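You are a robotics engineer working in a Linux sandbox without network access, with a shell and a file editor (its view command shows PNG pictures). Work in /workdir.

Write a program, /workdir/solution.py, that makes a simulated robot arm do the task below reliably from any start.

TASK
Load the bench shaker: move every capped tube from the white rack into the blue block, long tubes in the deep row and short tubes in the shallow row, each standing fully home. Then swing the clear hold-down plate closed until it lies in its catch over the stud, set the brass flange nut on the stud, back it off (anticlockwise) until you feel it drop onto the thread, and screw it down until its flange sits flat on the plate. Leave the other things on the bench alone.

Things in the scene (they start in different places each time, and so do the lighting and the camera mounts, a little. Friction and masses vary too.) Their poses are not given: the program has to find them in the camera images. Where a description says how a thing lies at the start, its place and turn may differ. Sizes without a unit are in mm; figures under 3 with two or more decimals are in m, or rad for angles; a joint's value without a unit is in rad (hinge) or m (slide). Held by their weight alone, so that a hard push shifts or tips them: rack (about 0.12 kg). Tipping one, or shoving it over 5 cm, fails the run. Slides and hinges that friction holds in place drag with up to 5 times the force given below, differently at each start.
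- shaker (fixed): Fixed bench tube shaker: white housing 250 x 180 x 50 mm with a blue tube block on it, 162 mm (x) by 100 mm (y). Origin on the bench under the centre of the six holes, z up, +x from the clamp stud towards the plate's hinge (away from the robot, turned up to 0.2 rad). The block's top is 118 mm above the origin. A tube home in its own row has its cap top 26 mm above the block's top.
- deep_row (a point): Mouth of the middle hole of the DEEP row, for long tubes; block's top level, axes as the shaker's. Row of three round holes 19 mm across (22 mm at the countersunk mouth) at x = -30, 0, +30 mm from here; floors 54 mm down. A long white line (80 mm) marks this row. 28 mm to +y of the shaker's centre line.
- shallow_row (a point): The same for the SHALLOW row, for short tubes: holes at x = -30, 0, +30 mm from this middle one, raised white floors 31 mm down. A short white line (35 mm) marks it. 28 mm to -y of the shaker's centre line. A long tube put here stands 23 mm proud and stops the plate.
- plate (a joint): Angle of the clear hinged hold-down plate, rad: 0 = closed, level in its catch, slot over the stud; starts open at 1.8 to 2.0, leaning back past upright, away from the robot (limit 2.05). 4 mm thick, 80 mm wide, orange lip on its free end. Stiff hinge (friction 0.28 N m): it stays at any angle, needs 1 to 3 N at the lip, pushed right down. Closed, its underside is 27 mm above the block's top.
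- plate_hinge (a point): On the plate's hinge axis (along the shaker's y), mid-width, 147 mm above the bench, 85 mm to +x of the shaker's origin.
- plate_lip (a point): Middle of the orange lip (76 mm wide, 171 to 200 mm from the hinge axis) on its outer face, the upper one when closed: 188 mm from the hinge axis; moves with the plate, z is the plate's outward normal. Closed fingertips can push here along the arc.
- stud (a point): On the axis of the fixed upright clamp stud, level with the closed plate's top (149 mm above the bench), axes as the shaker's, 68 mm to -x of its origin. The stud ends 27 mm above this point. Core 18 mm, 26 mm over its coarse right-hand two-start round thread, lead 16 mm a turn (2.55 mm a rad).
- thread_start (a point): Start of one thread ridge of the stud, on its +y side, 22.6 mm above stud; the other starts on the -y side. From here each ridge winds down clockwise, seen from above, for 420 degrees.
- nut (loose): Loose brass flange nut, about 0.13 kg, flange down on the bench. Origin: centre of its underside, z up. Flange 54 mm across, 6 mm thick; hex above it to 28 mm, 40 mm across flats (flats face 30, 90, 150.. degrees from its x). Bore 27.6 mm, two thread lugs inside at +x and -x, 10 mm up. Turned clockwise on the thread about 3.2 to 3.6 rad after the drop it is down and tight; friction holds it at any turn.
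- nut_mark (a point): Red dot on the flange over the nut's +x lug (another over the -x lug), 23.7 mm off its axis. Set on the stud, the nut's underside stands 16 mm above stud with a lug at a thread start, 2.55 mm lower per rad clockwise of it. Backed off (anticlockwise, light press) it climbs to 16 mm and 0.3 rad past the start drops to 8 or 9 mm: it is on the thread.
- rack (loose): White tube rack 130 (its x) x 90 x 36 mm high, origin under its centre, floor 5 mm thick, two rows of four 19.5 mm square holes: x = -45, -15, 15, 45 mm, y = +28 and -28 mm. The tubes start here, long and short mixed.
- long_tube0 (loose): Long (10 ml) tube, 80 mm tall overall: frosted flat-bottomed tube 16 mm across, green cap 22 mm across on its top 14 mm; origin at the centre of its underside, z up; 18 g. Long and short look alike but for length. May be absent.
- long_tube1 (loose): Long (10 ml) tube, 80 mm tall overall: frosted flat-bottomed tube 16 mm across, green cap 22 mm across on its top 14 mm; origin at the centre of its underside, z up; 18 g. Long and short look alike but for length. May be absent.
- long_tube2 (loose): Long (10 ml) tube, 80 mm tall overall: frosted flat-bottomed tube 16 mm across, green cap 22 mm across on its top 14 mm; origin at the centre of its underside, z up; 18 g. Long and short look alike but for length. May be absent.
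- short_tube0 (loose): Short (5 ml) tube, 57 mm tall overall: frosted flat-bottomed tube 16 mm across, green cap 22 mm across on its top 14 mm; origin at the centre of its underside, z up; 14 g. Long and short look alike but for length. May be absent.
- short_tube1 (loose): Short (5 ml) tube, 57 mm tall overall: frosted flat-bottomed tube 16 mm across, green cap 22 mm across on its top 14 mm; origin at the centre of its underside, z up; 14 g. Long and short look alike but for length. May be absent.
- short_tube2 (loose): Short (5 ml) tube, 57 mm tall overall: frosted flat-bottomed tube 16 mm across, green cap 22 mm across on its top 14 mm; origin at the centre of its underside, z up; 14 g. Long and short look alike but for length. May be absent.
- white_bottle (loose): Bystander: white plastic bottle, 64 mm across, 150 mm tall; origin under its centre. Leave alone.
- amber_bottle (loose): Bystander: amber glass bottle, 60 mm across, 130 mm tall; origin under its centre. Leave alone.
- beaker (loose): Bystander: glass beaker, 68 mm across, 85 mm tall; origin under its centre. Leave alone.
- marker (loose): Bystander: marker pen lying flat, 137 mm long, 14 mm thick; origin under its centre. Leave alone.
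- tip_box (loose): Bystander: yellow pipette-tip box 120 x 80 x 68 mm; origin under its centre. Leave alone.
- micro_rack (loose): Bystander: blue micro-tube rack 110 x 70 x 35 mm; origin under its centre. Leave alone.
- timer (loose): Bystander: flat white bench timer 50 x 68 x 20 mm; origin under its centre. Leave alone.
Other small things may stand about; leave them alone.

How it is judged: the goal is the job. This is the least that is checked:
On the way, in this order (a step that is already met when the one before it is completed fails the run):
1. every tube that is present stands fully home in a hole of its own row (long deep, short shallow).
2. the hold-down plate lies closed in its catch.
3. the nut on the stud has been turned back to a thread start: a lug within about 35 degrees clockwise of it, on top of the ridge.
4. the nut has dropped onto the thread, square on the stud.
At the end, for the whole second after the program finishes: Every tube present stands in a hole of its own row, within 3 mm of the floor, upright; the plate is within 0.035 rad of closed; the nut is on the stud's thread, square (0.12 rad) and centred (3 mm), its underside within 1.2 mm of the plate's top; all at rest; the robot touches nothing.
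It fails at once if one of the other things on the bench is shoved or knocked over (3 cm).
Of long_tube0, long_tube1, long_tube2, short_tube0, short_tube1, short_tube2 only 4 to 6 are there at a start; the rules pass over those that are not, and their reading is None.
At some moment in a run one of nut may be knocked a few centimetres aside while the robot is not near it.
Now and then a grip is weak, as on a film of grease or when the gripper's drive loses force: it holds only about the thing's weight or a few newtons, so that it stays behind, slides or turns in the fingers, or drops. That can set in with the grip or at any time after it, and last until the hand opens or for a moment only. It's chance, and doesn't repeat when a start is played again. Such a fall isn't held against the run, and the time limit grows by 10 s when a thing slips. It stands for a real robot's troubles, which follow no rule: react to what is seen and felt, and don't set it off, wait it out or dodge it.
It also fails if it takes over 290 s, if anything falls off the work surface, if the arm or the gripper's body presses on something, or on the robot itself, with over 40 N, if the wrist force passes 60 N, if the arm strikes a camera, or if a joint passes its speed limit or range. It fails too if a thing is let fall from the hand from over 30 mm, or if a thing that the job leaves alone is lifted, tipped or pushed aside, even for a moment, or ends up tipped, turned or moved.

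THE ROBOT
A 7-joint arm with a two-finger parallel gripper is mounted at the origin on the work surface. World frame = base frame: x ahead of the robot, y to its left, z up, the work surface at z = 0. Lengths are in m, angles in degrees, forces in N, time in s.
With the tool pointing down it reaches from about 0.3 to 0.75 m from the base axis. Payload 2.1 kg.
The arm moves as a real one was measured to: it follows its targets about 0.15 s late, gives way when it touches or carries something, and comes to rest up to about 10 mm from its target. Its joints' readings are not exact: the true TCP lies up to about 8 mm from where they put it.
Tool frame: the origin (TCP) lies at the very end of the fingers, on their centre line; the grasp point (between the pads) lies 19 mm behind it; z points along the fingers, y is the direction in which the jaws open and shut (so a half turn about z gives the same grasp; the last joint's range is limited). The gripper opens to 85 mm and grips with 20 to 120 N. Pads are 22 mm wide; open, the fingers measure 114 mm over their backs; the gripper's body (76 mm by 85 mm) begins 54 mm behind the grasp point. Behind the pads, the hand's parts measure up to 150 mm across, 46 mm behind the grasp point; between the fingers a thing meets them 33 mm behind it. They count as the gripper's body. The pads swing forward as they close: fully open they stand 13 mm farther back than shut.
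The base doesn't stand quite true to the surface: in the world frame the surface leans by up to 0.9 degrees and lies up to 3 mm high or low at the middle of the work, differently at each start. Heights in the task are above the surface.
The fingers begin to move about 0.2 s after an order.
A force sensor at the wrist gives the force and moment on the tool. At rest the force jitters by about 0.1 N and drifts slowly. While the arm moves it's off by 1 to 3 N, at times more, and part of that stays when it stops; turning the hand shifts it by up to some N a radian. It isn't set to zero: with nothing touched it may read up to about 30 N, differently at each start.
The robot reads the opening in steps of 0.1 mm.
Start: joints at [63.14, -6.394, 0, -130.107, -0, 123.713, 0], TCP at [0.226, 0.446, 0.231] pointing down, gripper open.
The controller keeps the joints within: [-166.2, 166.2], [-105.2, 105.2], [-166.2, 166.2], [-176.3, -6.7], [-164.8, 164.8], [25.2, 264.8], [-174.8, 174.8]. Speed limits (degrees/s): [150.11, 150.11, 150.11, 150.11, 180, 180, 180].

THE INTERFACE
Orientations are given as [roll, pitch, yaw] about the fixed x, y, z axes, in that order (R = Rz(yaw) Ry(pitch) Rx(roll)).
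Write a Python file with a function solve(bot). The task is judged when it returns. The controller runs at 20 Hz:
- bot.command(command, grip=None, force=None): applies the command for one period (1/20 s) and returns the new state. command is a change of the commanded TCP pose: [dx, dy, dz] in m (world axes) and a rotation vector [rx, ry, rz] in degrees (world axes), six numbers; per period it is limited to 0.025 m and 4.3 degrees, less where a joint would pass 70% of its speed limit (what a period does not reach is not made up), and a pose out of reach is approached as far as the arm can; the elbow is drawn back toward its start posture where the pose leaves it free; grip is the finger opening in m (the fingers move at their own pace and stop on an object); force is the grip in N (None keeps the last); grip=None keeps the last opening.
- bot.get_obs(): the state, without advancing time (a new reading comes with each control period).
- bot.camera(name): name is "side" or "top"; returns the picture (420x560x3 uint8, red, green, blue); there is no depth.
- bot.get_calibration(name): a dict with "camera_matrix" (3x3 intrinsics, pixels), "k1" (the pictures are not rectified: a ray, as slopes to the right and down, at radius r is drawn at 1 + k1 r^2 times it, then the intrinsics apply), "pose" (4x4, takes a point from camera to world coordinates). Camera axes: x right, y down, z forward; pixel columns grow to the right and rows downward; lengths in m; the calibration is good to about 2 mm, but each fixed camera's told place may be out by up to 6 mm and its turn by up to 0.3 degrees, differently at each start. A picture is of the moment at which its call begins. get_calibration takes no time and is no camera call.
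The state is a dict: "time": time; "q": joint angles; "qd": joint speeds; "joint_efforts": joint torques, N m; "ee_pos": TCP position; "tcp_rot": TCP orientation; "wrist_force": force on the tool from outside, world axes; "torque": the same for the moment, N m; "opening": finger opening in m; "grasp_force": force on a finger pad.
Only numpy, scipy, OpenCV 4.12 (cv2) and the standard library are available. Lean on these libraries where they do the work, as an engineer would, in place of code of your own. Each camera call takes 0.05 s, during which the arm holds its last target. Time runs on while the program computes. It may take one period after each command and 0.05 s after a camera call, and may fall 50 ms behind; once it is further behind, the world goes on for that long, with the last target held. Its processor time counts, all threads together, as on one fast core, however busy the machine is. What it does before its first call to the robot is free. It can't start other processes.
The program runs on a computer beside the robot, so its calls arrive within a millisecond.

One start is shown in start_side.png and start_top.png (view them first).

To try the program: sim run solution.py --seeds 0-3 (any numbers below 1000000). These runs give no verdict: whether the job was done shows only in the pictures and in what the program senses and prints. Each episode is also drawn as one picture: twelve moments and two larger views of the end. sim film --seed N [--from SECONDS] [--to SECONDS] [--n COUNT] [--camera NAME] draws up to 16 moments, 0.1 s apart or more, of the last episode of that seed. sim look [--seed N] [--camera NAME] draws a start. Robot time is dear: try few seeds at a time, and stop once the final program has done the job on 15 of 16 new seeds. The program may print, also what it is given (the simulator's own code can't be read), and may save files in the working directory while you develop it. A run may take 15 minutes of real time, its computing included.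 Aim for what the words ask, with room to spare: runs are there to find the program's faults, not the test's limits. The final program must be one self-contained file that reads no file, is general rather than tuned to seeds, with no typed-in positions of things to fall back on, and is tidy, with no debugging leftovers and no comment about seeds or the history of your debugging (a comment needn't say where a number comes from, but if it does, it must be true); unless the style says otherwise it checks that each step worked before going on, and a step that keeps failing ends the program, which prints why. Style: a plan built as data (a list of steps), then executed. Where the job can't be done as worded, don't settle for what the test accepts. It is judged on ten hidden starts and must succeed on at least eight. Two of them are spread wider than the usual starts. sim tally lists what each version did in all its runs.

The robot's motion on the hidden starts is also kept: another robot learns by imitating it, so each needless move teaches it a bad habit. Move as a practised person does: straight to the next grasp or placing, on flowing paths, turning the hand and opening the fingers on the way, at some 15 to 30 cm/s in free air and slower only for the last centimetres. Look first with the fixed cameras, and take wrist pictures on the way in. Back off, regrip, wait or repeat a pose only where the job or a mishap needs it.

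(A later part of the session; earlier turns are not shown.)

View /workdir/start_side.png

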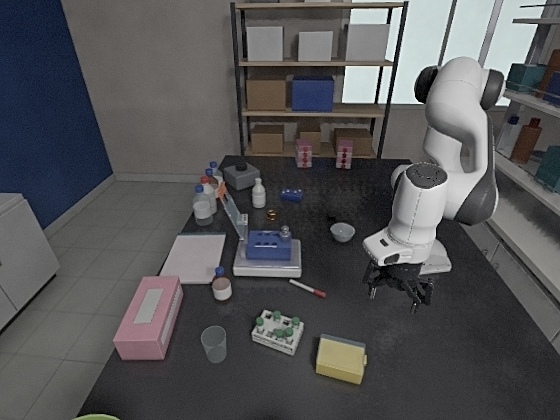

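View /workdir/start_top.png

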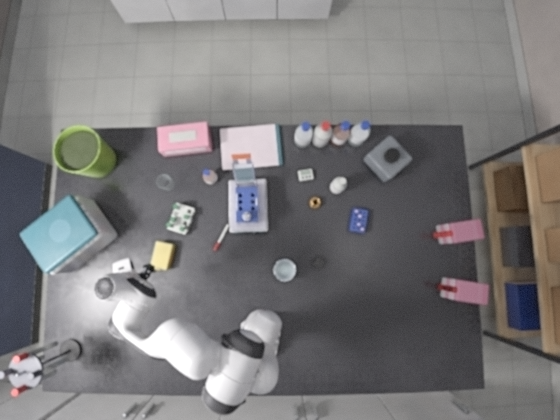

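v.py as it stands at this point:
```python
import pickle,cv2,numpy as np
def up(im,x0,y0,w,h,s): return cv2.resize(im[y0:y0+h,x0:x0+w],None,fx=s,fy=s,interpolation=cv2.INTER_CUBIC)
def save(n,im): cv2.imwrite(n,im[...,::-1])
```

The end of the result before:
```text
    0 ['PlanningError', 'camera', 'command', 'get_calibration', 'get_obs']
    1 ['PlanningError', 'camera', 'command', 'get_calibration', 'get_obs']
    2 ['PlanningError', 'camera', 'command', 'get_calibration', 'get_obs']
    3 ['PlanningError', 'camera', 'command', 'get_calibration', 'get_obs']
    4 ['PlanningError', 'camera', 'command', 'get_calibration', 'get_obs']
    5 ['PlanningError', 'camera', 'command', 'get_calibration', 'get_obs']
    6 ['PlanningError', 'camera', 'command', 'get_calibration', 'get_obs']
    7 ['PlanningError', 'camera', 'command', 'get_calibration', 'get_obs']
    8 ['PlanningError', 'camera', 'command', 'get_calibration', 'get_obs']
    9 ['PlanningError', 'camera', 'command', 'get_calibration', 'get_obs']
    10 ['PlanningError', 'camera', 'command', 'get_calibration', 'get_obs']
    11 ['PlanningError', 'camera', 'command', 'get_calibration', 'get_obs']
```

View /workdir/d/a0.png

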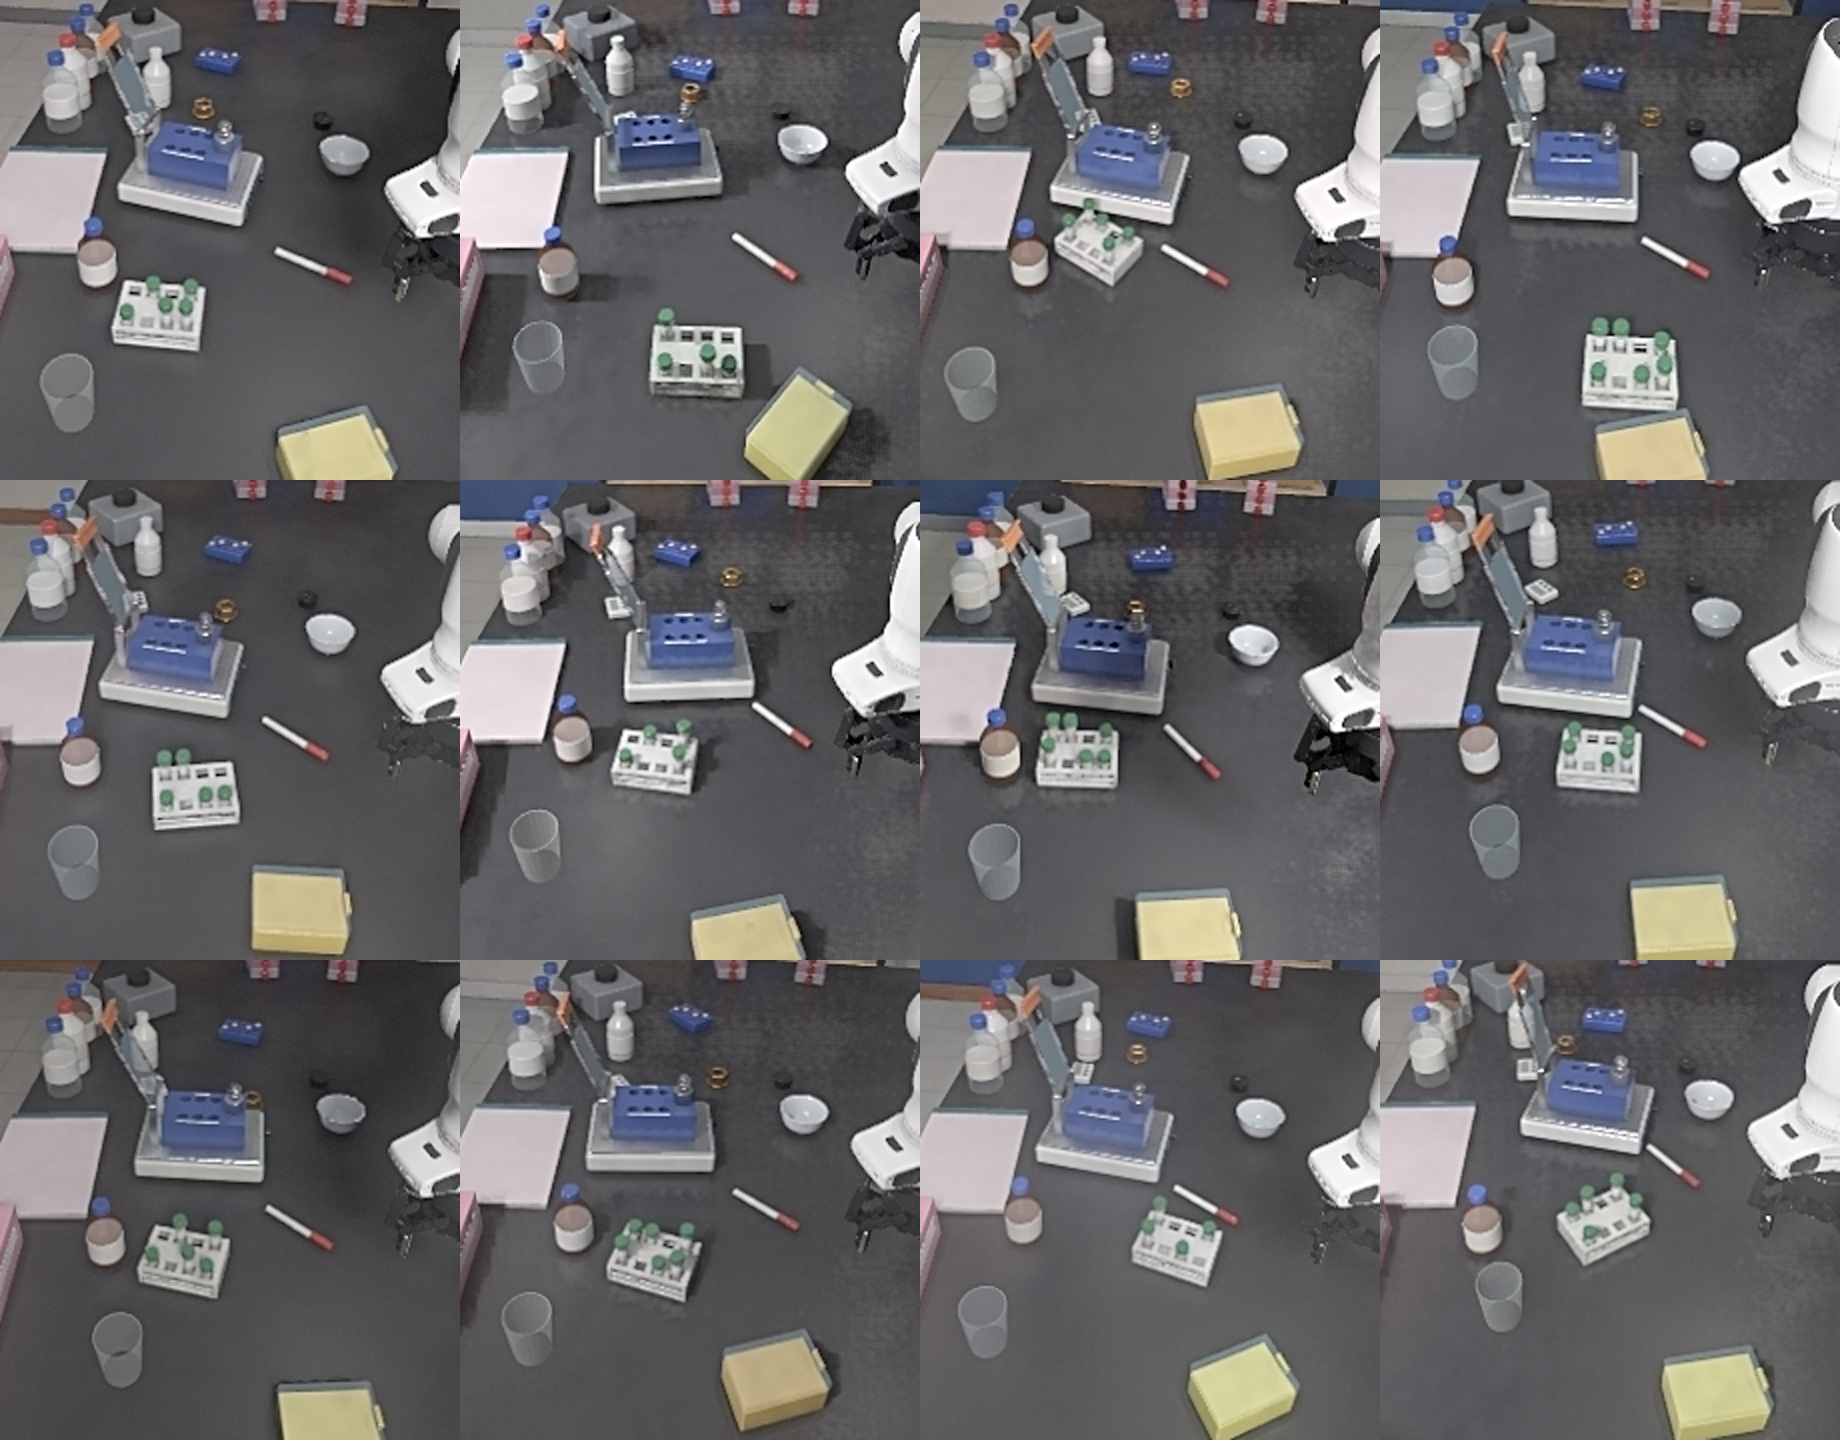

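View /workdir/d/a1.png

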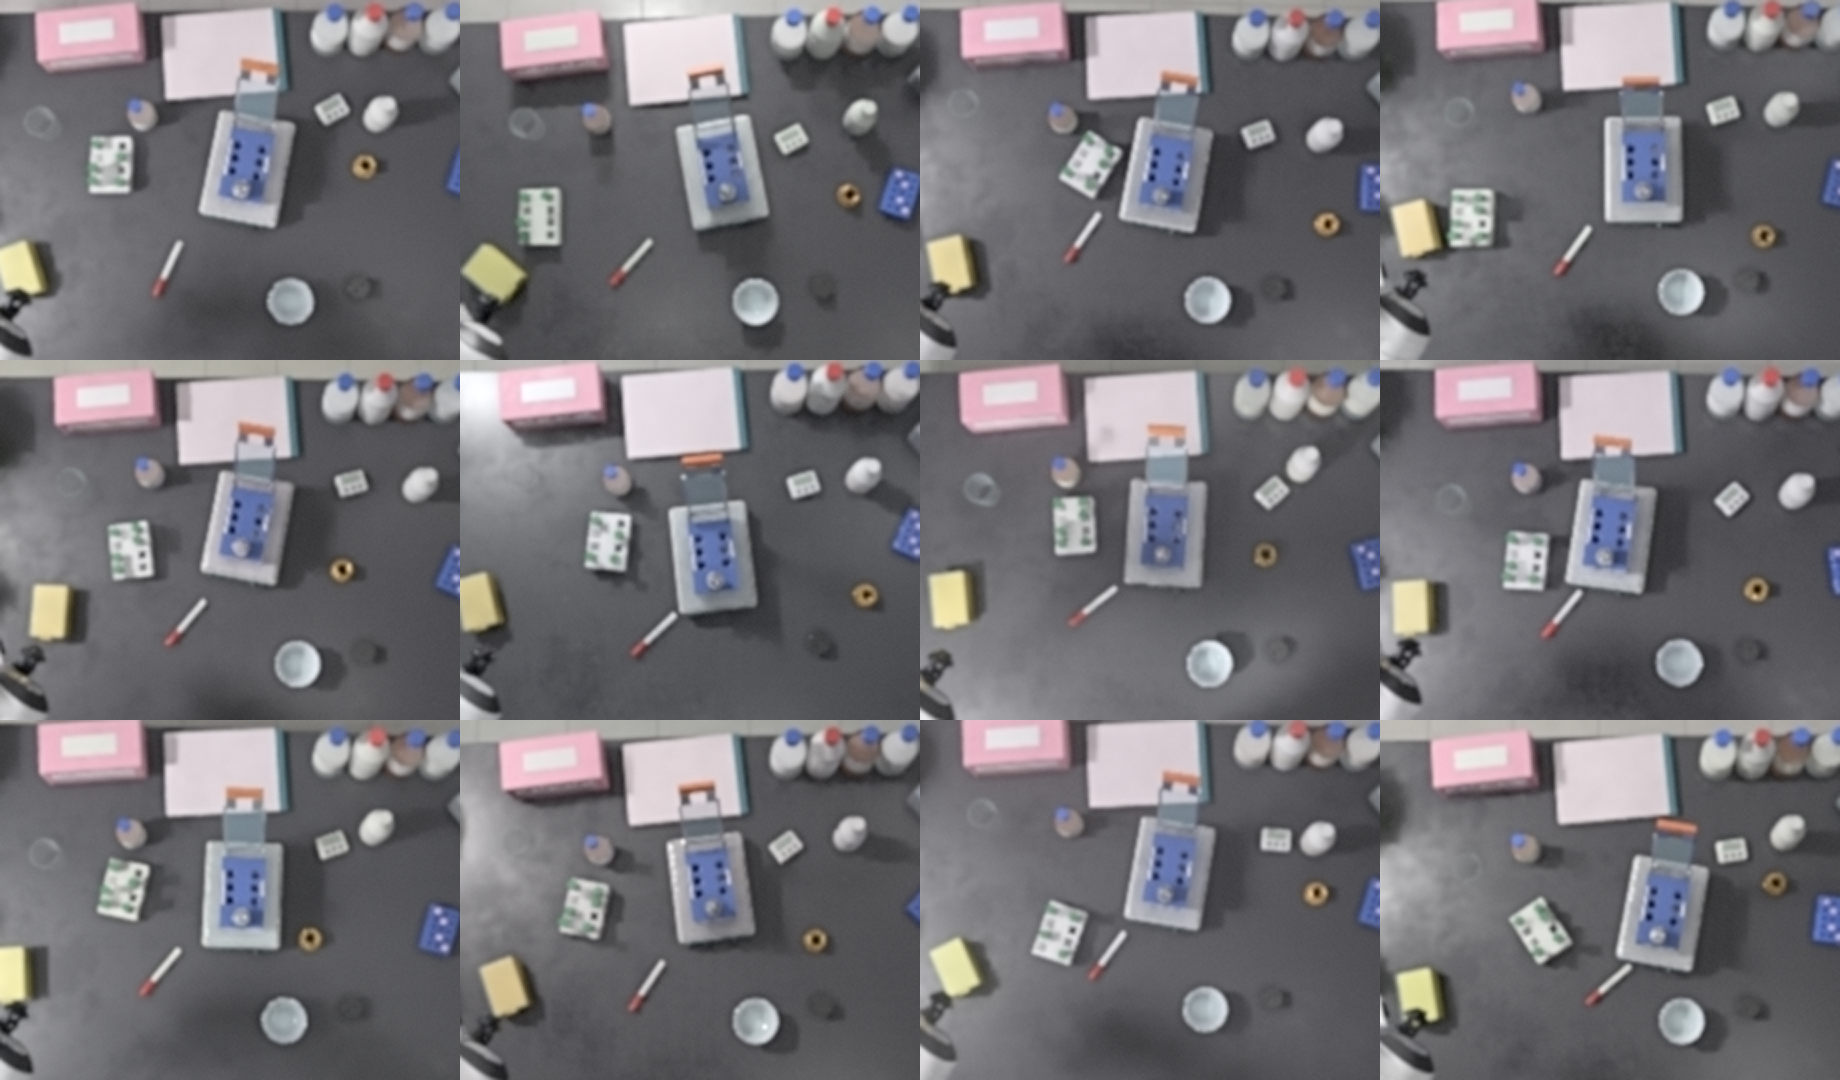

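```bash
cd /workdir; cat >> v.py <<'E'
def load(k):
    D=pickle.load(open(f'd/start{k}.pkl','rb'))
    return D
def proj(c,P):
    P=np.atleast_2d(P); T=c['pose']; K=c['camera_matrix']
    X=(P-T[:3,3])@T[:3,:3]; s=X[:,:2]/X[:,2:]; s=s*(1+c['k1']*(s**2).sum(1,keepdims=True))
    return s*K[0,0]+K[:2,2]
E
python3 -c "
from v import *
D=load(0);s=D['side'][0];t=D['top'][0]
D=load(9);s2=D['side'][0];t2=D['top'][0]
save('d/a0.png',np.vstack([np.hstack([up(s,215,165,95,115,8),up(s2,215,165,95,115,8)]),np.hstack([up(s,205,290,95,55,8),up(s2,215,280,95,55,8)])]))
save('d/a1.png',np.vstack([np.hstack([up(t,170,145,170,95,8)]),np.hstack([up(t2,170,140,170,95,8)])]))
"
```

View /workdir/d/a0.png

View /workdir/d/a1.png

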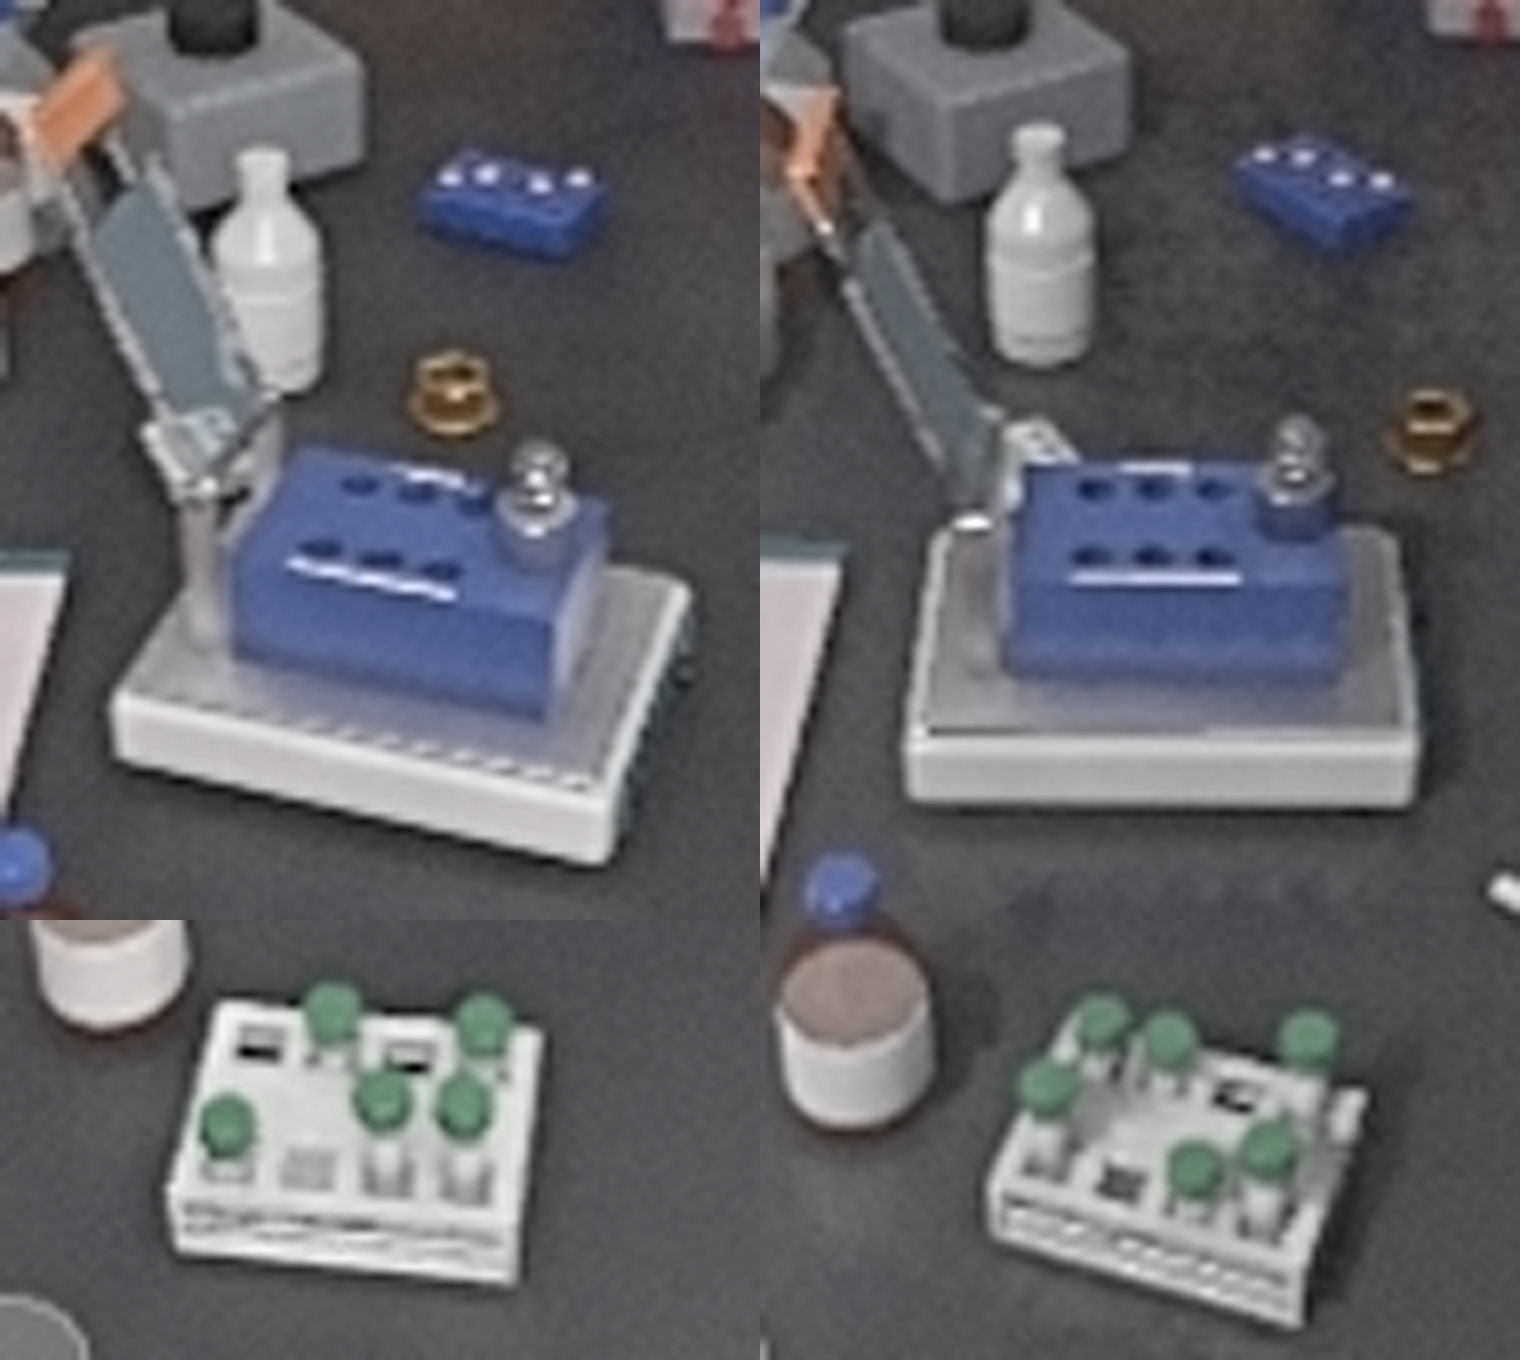

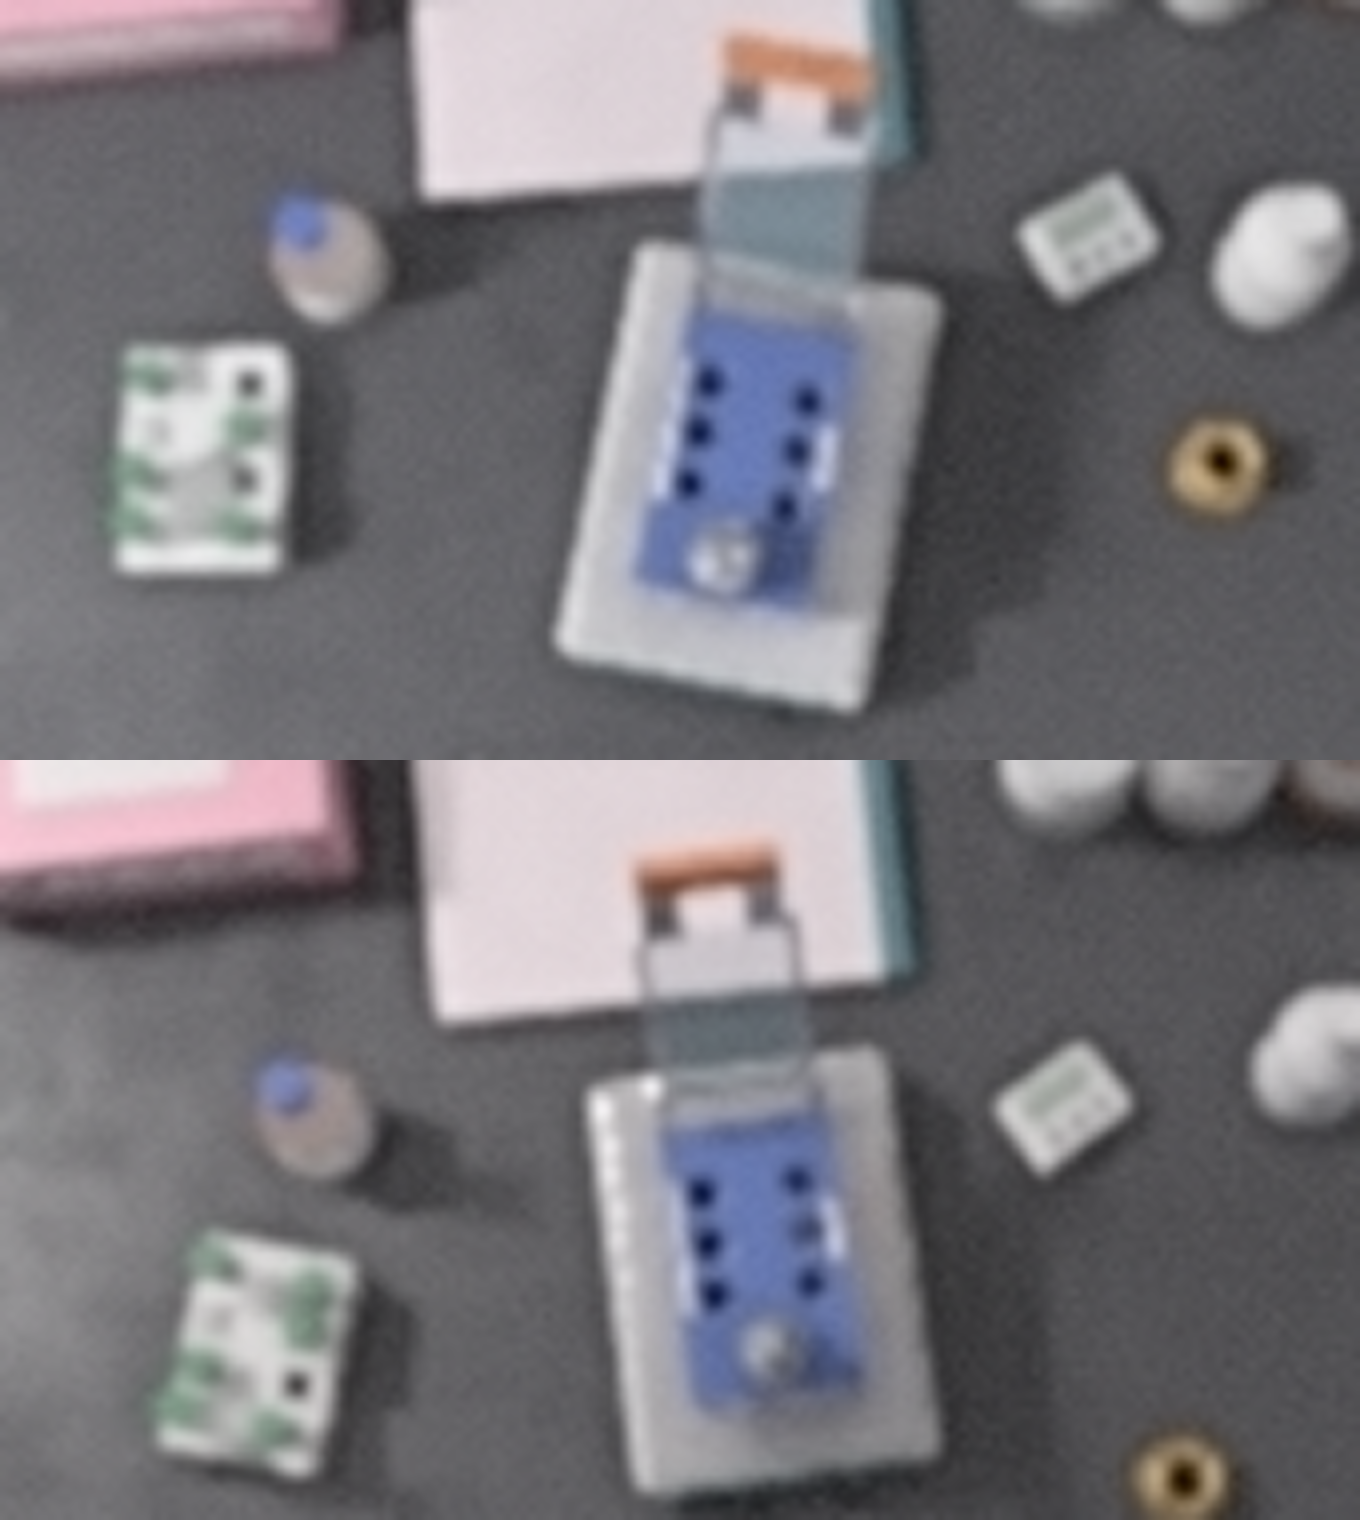

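```bash
cd /workdir; cat > vis.py <<'E'
import cv2
import numpy as np
from scipy.spatial.transform import Rotation

cv2.setNumThreads(1)
MM = 1e-3
UP = np.array([0.0, 0.0, 1.0])

def rot_z(a):
    c, s = np.cos(a), np.sin(a)
    return np.array([[c, -s, 0], [s, c, 0], [0, 0, 1.0]])

def rot_vec(v):
    return cv2.Rodrigues(np.asarray(v, float))[0]

class Camera:
    def __init__(self, calibration, blur):
        self.K = np.array(calibration["camera_matrix"], float)
        self.k1 = calibration["k1"]
        pose = np.array(calibration["pose"], float)
        self.R, self.t = pose[:3, :3], pose[:3, 3]
        self.blur = blur

    def project(self, points):
        local = (np.asarray(points) - self.t) @ self.R
        slope = local[..., :2] / local[..., 2:]
        slope = slope * (1 + self.k1 * (slope ** 2).sum(-1, keepdims=True))
        return slope * np.diag(self.K)[:2] + self.K[:2, 2]

    def at_height(self, pixels, z):
        pixels = np.asarray(pixels, float)
        slope = cv2.undistortPoints(pixels.reshape(-1, 1, 2), self.K, np.array([self.k1, 0, 0, 0]))[:, 0]
        ray = np.c_[slope, np.ones(len(slope))] @ self.R.T
        return (self.t + ray * (z - self.t[2]) / ray[:, 2:]).reshape(pixels.shape[:-1] + (3,))

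def box(xs, ys, zs):
    return np.array([(x, y, z) for x in xs for y in ys for z in zs], float) * MM

def prism(x, y, radius, zs, sides=16, turn=0.0):
    a = turn + np.arange(sides) * 2 * np.pi / sides
    return np.vstack([np.c_[x + radius * np.cos(a), y + radius * np.sin(a), np.full(sides, z)] for z in zs]) * MM

class Sketch:
    FINE = 4
    def __init__(self, camera, image, outline, margin=3):
        self.camera = camera
        px = camera.project(outline)
        self.corner = np.maximum(np.floor(px.min(0)) - margin, 0).astype(int)
        far = np.minimum(np.ceil(px.max(0)) + margin + 1, image.shape[1::-1]).astype(int)
        self.patch = image[self.corner[1]:far[1], self.corner[0]:far[0]].astype(np.float32)
        h, w = self.shape = self.patch.shape[:2]
        mask = np.zeros((h, w), np.uint8)
        cv2.fillConvexPoly(mask, cv2.convexHull(np.round(px - self.corner).astype(np.int32)), 1)
        self.mask = cv2.dilate(mask, np.ones((2 * margin + 1,) * 2, np.uint8)).ravel() > 0
        self.cell = np.kron(np.arange(h * w).reshape(h, w), np.ones((self.FINE,) * 2, int)).ravel()
        self.seen = self.patch.reshape(h * w, -1)[self.mask]

    def cover(self, parts):
        h, w = self.shape
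        canvas = np.zeros((h * self.FINE, w * self.FINE), np.uint8)
        px = self.camera.project(np.vstack([p for p, _ in parts])) - self.corner
        px = np.round(((px + 0.5) * self.FINE - 0.5) * 16).astype(np.int32)
        at = 0
        for points, paint in parts:
            cv2.fillConvexPoly(canvas, cv2.convexHull(px[at:at + len(points)]), int(paint), shift=4)
            at += len(points)
        n = max(paint for _, paint in parts) + 1
        share = np.bincount(self.cell * n + canvas.ravel(), minlength=h * w * n).astype(np.float32)
        share = cv2.GaussianBlur(share.reshape(h, w, n), (0, 0), self.camera.blur)
        return share.reshape(h * w, n)[self.mask] / self.FINE ** 2

    def paint(self, share, weight):
        A = share * weight[:, None]
        return np.linalg.solve(A.T @ share + 1e-3 * np.eye(share.shape[1]), A.T @ self.seen)

    def fit(self, model, start, steps, rounds=6, scale=25.0):
        x = np.array(start, float)
        weight = np.ones(len(self.seen))
        for _ in range(rounds):
            share = self.cover(model(x))
            for _ in range(2):
                colours = self.paint(share, weight)
                error = self.seen - share @ colours
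                weight = 1 / (1 + (error ** 2).mean(1) / scale ** 2)
            root = np.sqrt(weight)[:, None]
            J = np.stack([((self.cover(model(x + d)) - self.cover(model(x - d))) @ colours * root).ravel() / 2
                          for d in np.diag(steps)], 1)
            move = np.linalg.solve(J.T @ J + 10 * np.eye(len(x)), J.T @ (error * root).ravel())
            x += np.clip(1.2 * move, -3, 3) * steps
            if np.abs(move).max() < 0.06:
                break
        self.colours, self.misfit, self.share = colours, float(np.mean(1 - weight)), share
        return x

def placed(parts, pose, z=0.0):
    R = rot_z(pose[2])
    return [(p @ R.T + (pose[0], pose[1], z), paint) for p, paint in parts]

def shaker_parts(g=None):
    hx0,hx1,hy,hz0,bx0,bx1,bz0,ly,collar,py,pz=[-125,125,90,4,-95,67,56,44,17,82,56] if g is None else g
    parts = [(box((hx0, hx1), (-hy, hy), (hz0, 50)), 1),
             (box((hx0+8, hx1-8), (-py, py), (pz,)), 2),
             (box((bx0, bx1), (-50, 50), (bz0, 118)), 3),
             (box((bx0, bx1), (-50, 50), (118,)), 4),
             (box((-40, 40), (ly-2, ly+2), (118,)), 5),
             (box((-17.5, 17.5), (-ly-2, -ly+2), (118,)), 5)]
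    parts += [(prism(x, y, 10, (118,)), 6) for x in (-30, 0, 30) for y in (-28, 28)]
    parts += [(prism(-68, 0, collar, (118, 145)), 7), (prism(-68, 0, 11, (145, 176)), 8)]
    return parts

def blueness(im):
    im=im.astype(np.float32); return (im[...,2]-im[...,0])/(im.sum(2)+60)
def greenness(im):
    im=im.astype(np.float32); return (im[...,1]-np.maximum(im[...,0],im[...,2]))

def rough_shaker(cam, im):
    n,lab,st,cen=cv2.connectedComponentsWithStats((blueness(im)>0.12).astype('u1'))
    c=cam.at_height(cen,0.118)
    ok=(np.hypot(c[:,0],c[:,1])<0.8)&(c[:,0]>0.25); ok[0]=False
    k=np.argmax(st[:,4]*ok)
    P=cam.at_height(np.argwhere(lab==k)[:,::-1],0.118)[:,:2]
    (x,y),_,a=cv2.minAreaRect(P.astype('f4'))
    yaw=np.radians((a+45)%90-45)
    return np.array([x+0.014*np.cos(yaw),y+0.014*np.sin(yaw),yaw])
E
cat > t1.py <<'E'
from v import *
from vis import *
import time
np.set_printoptions(precision=1,suppress=True,linewidth=200)
g0=np.array([-125,125,90,4,-95,67,56,44,17,82,56.])
out=[];G={'side':[],'top':[]}
for k in range(12):
    D=load(k); C={'side':Camera(D['side_cal'],0.5),'top':Camera(D['top_cal'],1.0)}
    I={n:np.mean(D[n][:2],0) for n in C}
    p0=rough_shaker(C['top'],I['top']); row=[]
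    for n in C:
        t=time.time()
        S=Sketch(C[n],I[n],np.vstack([p for p,_ in placed(shaker_parts(),p0)]))
        p=S.fit(lambda x:placed(shaker_parts(),x),p0,[.0015,.0015,.015],rounds=10)
        t=time.time()-t
        q=S.fit(lambda x:placed(shaker_parts(x[3:]),x[:3]),np.r_[p,g0],[.0015,.0015,.015]+[1.5]*len(g0),rounds=15)
        print(k,n,p0*1e3,p*1e3,q[:3]*1e3,q[3:],round(t,2),round(S.misfit,2)); G[n].append(q[3:])
        r=np.zeros(S.patch.shape).reshape(-1,3); r[S.mask]=S.share@S.colours
        if k<3: row+= [cv2.resize(x,(450,400),interpolation=cv2.INTER_CUBIC) for x in (S.patch,r.reshape(S.patch.shape))]
    if row: out.append(np.hstack(row))
for n in G: print(n,np.median(G[n],0),np.std(G[n],0))
save('d/a0.png',np.clip(np.vstack(out),0,255).astype('u1'))
E
python3 t1.py
```

View /workdir/d/a0.png

```text
0 side [ 579.3  -14.3 -201.8] [ 569.   -13.2 -171.5] [ 567.6   -9.4 -187.8] [-124.2  116.2   91.1   16.2  -83.2   70.3   53.1   43.6   20.9   82.4   58. ] 0.09 0.19
0 top [ 579.3  -14.3 -201.8] [ 572.9   -8.5 -195. ] [ 574.8   -9.5 -198.3] [-132.8  121.9   91.3   17.5  -75.7   87.9   36.1   43.5   15.2   71.    54.3] 0.06 0.27
1 side [566.8 -25.7 188.7] [567.3 -35.7 167.6] [570.2 -33.7 179.2] [-130.   118.9   81.4   10.3  -92.2   67.    52.9   44.4   20.8   81.4   57.1] 0.08 0.27
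1 top [566.8 -25.7 188.7] [565.6 -26.1 170. ] [567.7 -26.2 174.7] [-122.9  122.9   95.2  -48.8 -109.5   62.7   48.8   44.1   17.6   85.5   77.8] 0.03 0.22
2 side [ 567.3  -11.8 -162.7] [ 564.2  -11.1 -162.9] [ 562.9    0.5 -164. ] [-123.5  117.5   88.8   15.4  -84.9   76.    51.9   27.9   20.    77.5   58.7] 0.04 0.23
2 top [ 567.3  -11.8 -162.7] [ 561.2   -6.8 -162.6] [ 562.9   -7.2 -163.2] [-126.   123.2   89.8  -23.2  -76.1   75.2   42.3   44.1   25.3   76.7   44.4] 0.05 0.27
3 side [551.2 -22.6  28.7] [543.1 -26.8  24.1] [546.3 -17.2  20.6] [-128.1  120.5   86.4   10.4  -88.5   71.9   54.5   30.9   20.5   75.4   55.8] 0.08 0.19
3 top [551.2 -22.6  28.7] [546.4 -17.6  33.9] [547.  -18.4  30.8] [-126.9  122.8   89.    14.8  -93.    92.    55.4   43.8   19.7   79.9   64.5] 0.07 0.28
4 side [ 583.4    9.4 -173.3] [ 583.3    5.4 -154.4] [ 584.8   17.3 -156.2] [-126.1  115.1   89.1   16.1  -81.6   69.8   54.3   31.4   18.7   76.4   58.9] 0.04 0.19
4 top [ 583.4    9.4 -173.3] [ 576.8   14.6 -170.1] [ 578.    13.8 -174.5] [-127.3  120.7   90.2   12.5  -73.2   78.8   15.6   44.3   20.4   65.4   53.1] 0.06 0.31
5 side [497.5 -22.2  94.2] [493.6 -19.8  90.9] [497.1 -18.  103.2] [-127.7  119.8   82.1    7.5  -96.5   67.3   53.6   43.9   23.2   87.2   58.7] 0.08 0.24
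5 top [497.5 -22.2  94.2] [495.1 -17.1  96.4] [495.6 -17.7  97. ] [-127.1  117.5   87.9   57.9  -91.4   66.9   10.2   42.9   18.    72.8    1. ] 0.04 0.29
6 side [571.7  -9.2 -20.4] [563.1  -8.8 -51.7] [567.2  -7.5 -46.8] [-130.3  118.2   87.9   11.9  -84.9   70.8   37.8   45.    27.4   86.6   54.7] 0.08 0.23
6 top [571.7  -9.2 -20.4] [563.4  -7.1 -40.5] [565.3  -7.1 -40.9] [-128.2  123.5   88.3   10.3  -82.4   77.    27.4   44.3   37.1   81.1  -11.5] 0.05 0.13
7 side [ 555.8   50.9 -116.1] [552.   49.8 -87.9] [ 554.    53.2 -110.4] [-127.   119.4   88.    11.1  -86.9   73.8   49.    43.8   23.    80.4   58.1] 0.09 0.18
7 top [ 555.8   50.9 -116.1] [ 549.8   56.7 -101.2] [550.3  53.3 -96.4] [-134.4  109.3   87.5   62.5  -71.9   94.3   -2.5   44.6   28.8   76.5   70. ] 0.05 0.32
8 side [558.1  -9.6 -10.7] [545.3 -21.1  -0.5] [549.2 -13.   -5.7] [-128.8  118.2   88.1   13.1  -90.    69.2   45.7   44.7   22.8   80.4   60.7] 0.08 0.16
8 top [558.1  -9.6 -10.7] [551.   -5.8  -7.8] [553.2  -5.6  -9.2] [-127.   120.1   88.5  -15.3  -93.3   75.6   52.5   42.5   15.2   75.1   66.8] 0.05 0.26
9 side [592.1  -8.3 112.9] [583.   -5.3 120.2] [583.1  -4.  118.9] [-126.   117.6   83.7   -0.1  -95.3   69.9   42.8   43.7   29.    92.8   56.7] 0.08 0.22
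9 top [592.1  -8.3 112.9] [587.6  -6.2 107.4] [588.1  -6.2 106. ] [-128.4  121.8   90.2   47.6  -86.3   67.4    1.6   43.2   25.    55.    39.9] 0.04 0.26
10 side [ 588.2  -21.1 -162.3] [ 580.7  -20.8 -123.5] [ 583.2   -9.2 -122.1] [-127.1  116.5   89.6   16.3  -85.3   71.9   46.4   27.7   19.7   80.5   58.2] 0.07 0.17
10 top [ 588.2  -21.1 -162.3] [ 581.1  -16.1 -142.8] [ 583.4  -16.2 -145.9] [-125.9  119.3   88.6  -31.8  -79.6   79.3   48.1   43.    19.7   76.5   65. ] 0.05 0.24
11 side [ 511.7  -71.1 -184.7] [ 518.4  -77.8 -170.9] [ 521.2  -69.1 -187.9] [-124.   118.8   89.    13.8  -80.    71.9   49.3   44.4   19.    77.3   57.9] 0.08 0.18
11 top [ 511.7  -71.1 -184.7] [ 506.5  -68.  -185.5] [ 508.   -68.1 -187.8] [-127.4  123.8   88.8   13.6  -96.1   81.6   63.7   42.6   15.4   72.5   82.1] 0.04 0.25
side [-127.1  118.2   88.1   12.5  -86.1   70.5   50.6   43.8   20.9   80.5   58. ] [2.1 1.5 3.  4.5 5.  2.4 5.  7.  3.1 4.9 1.5]
top [-127.2  121.8   88.9   13.1  -84.4   77.9   39.2   43.7   19.7   75.8   59.4] [ 2.9  3.9  2.  33.5 10.8  9.4 21.4  0.7  6.3  7.6 27.8]
```

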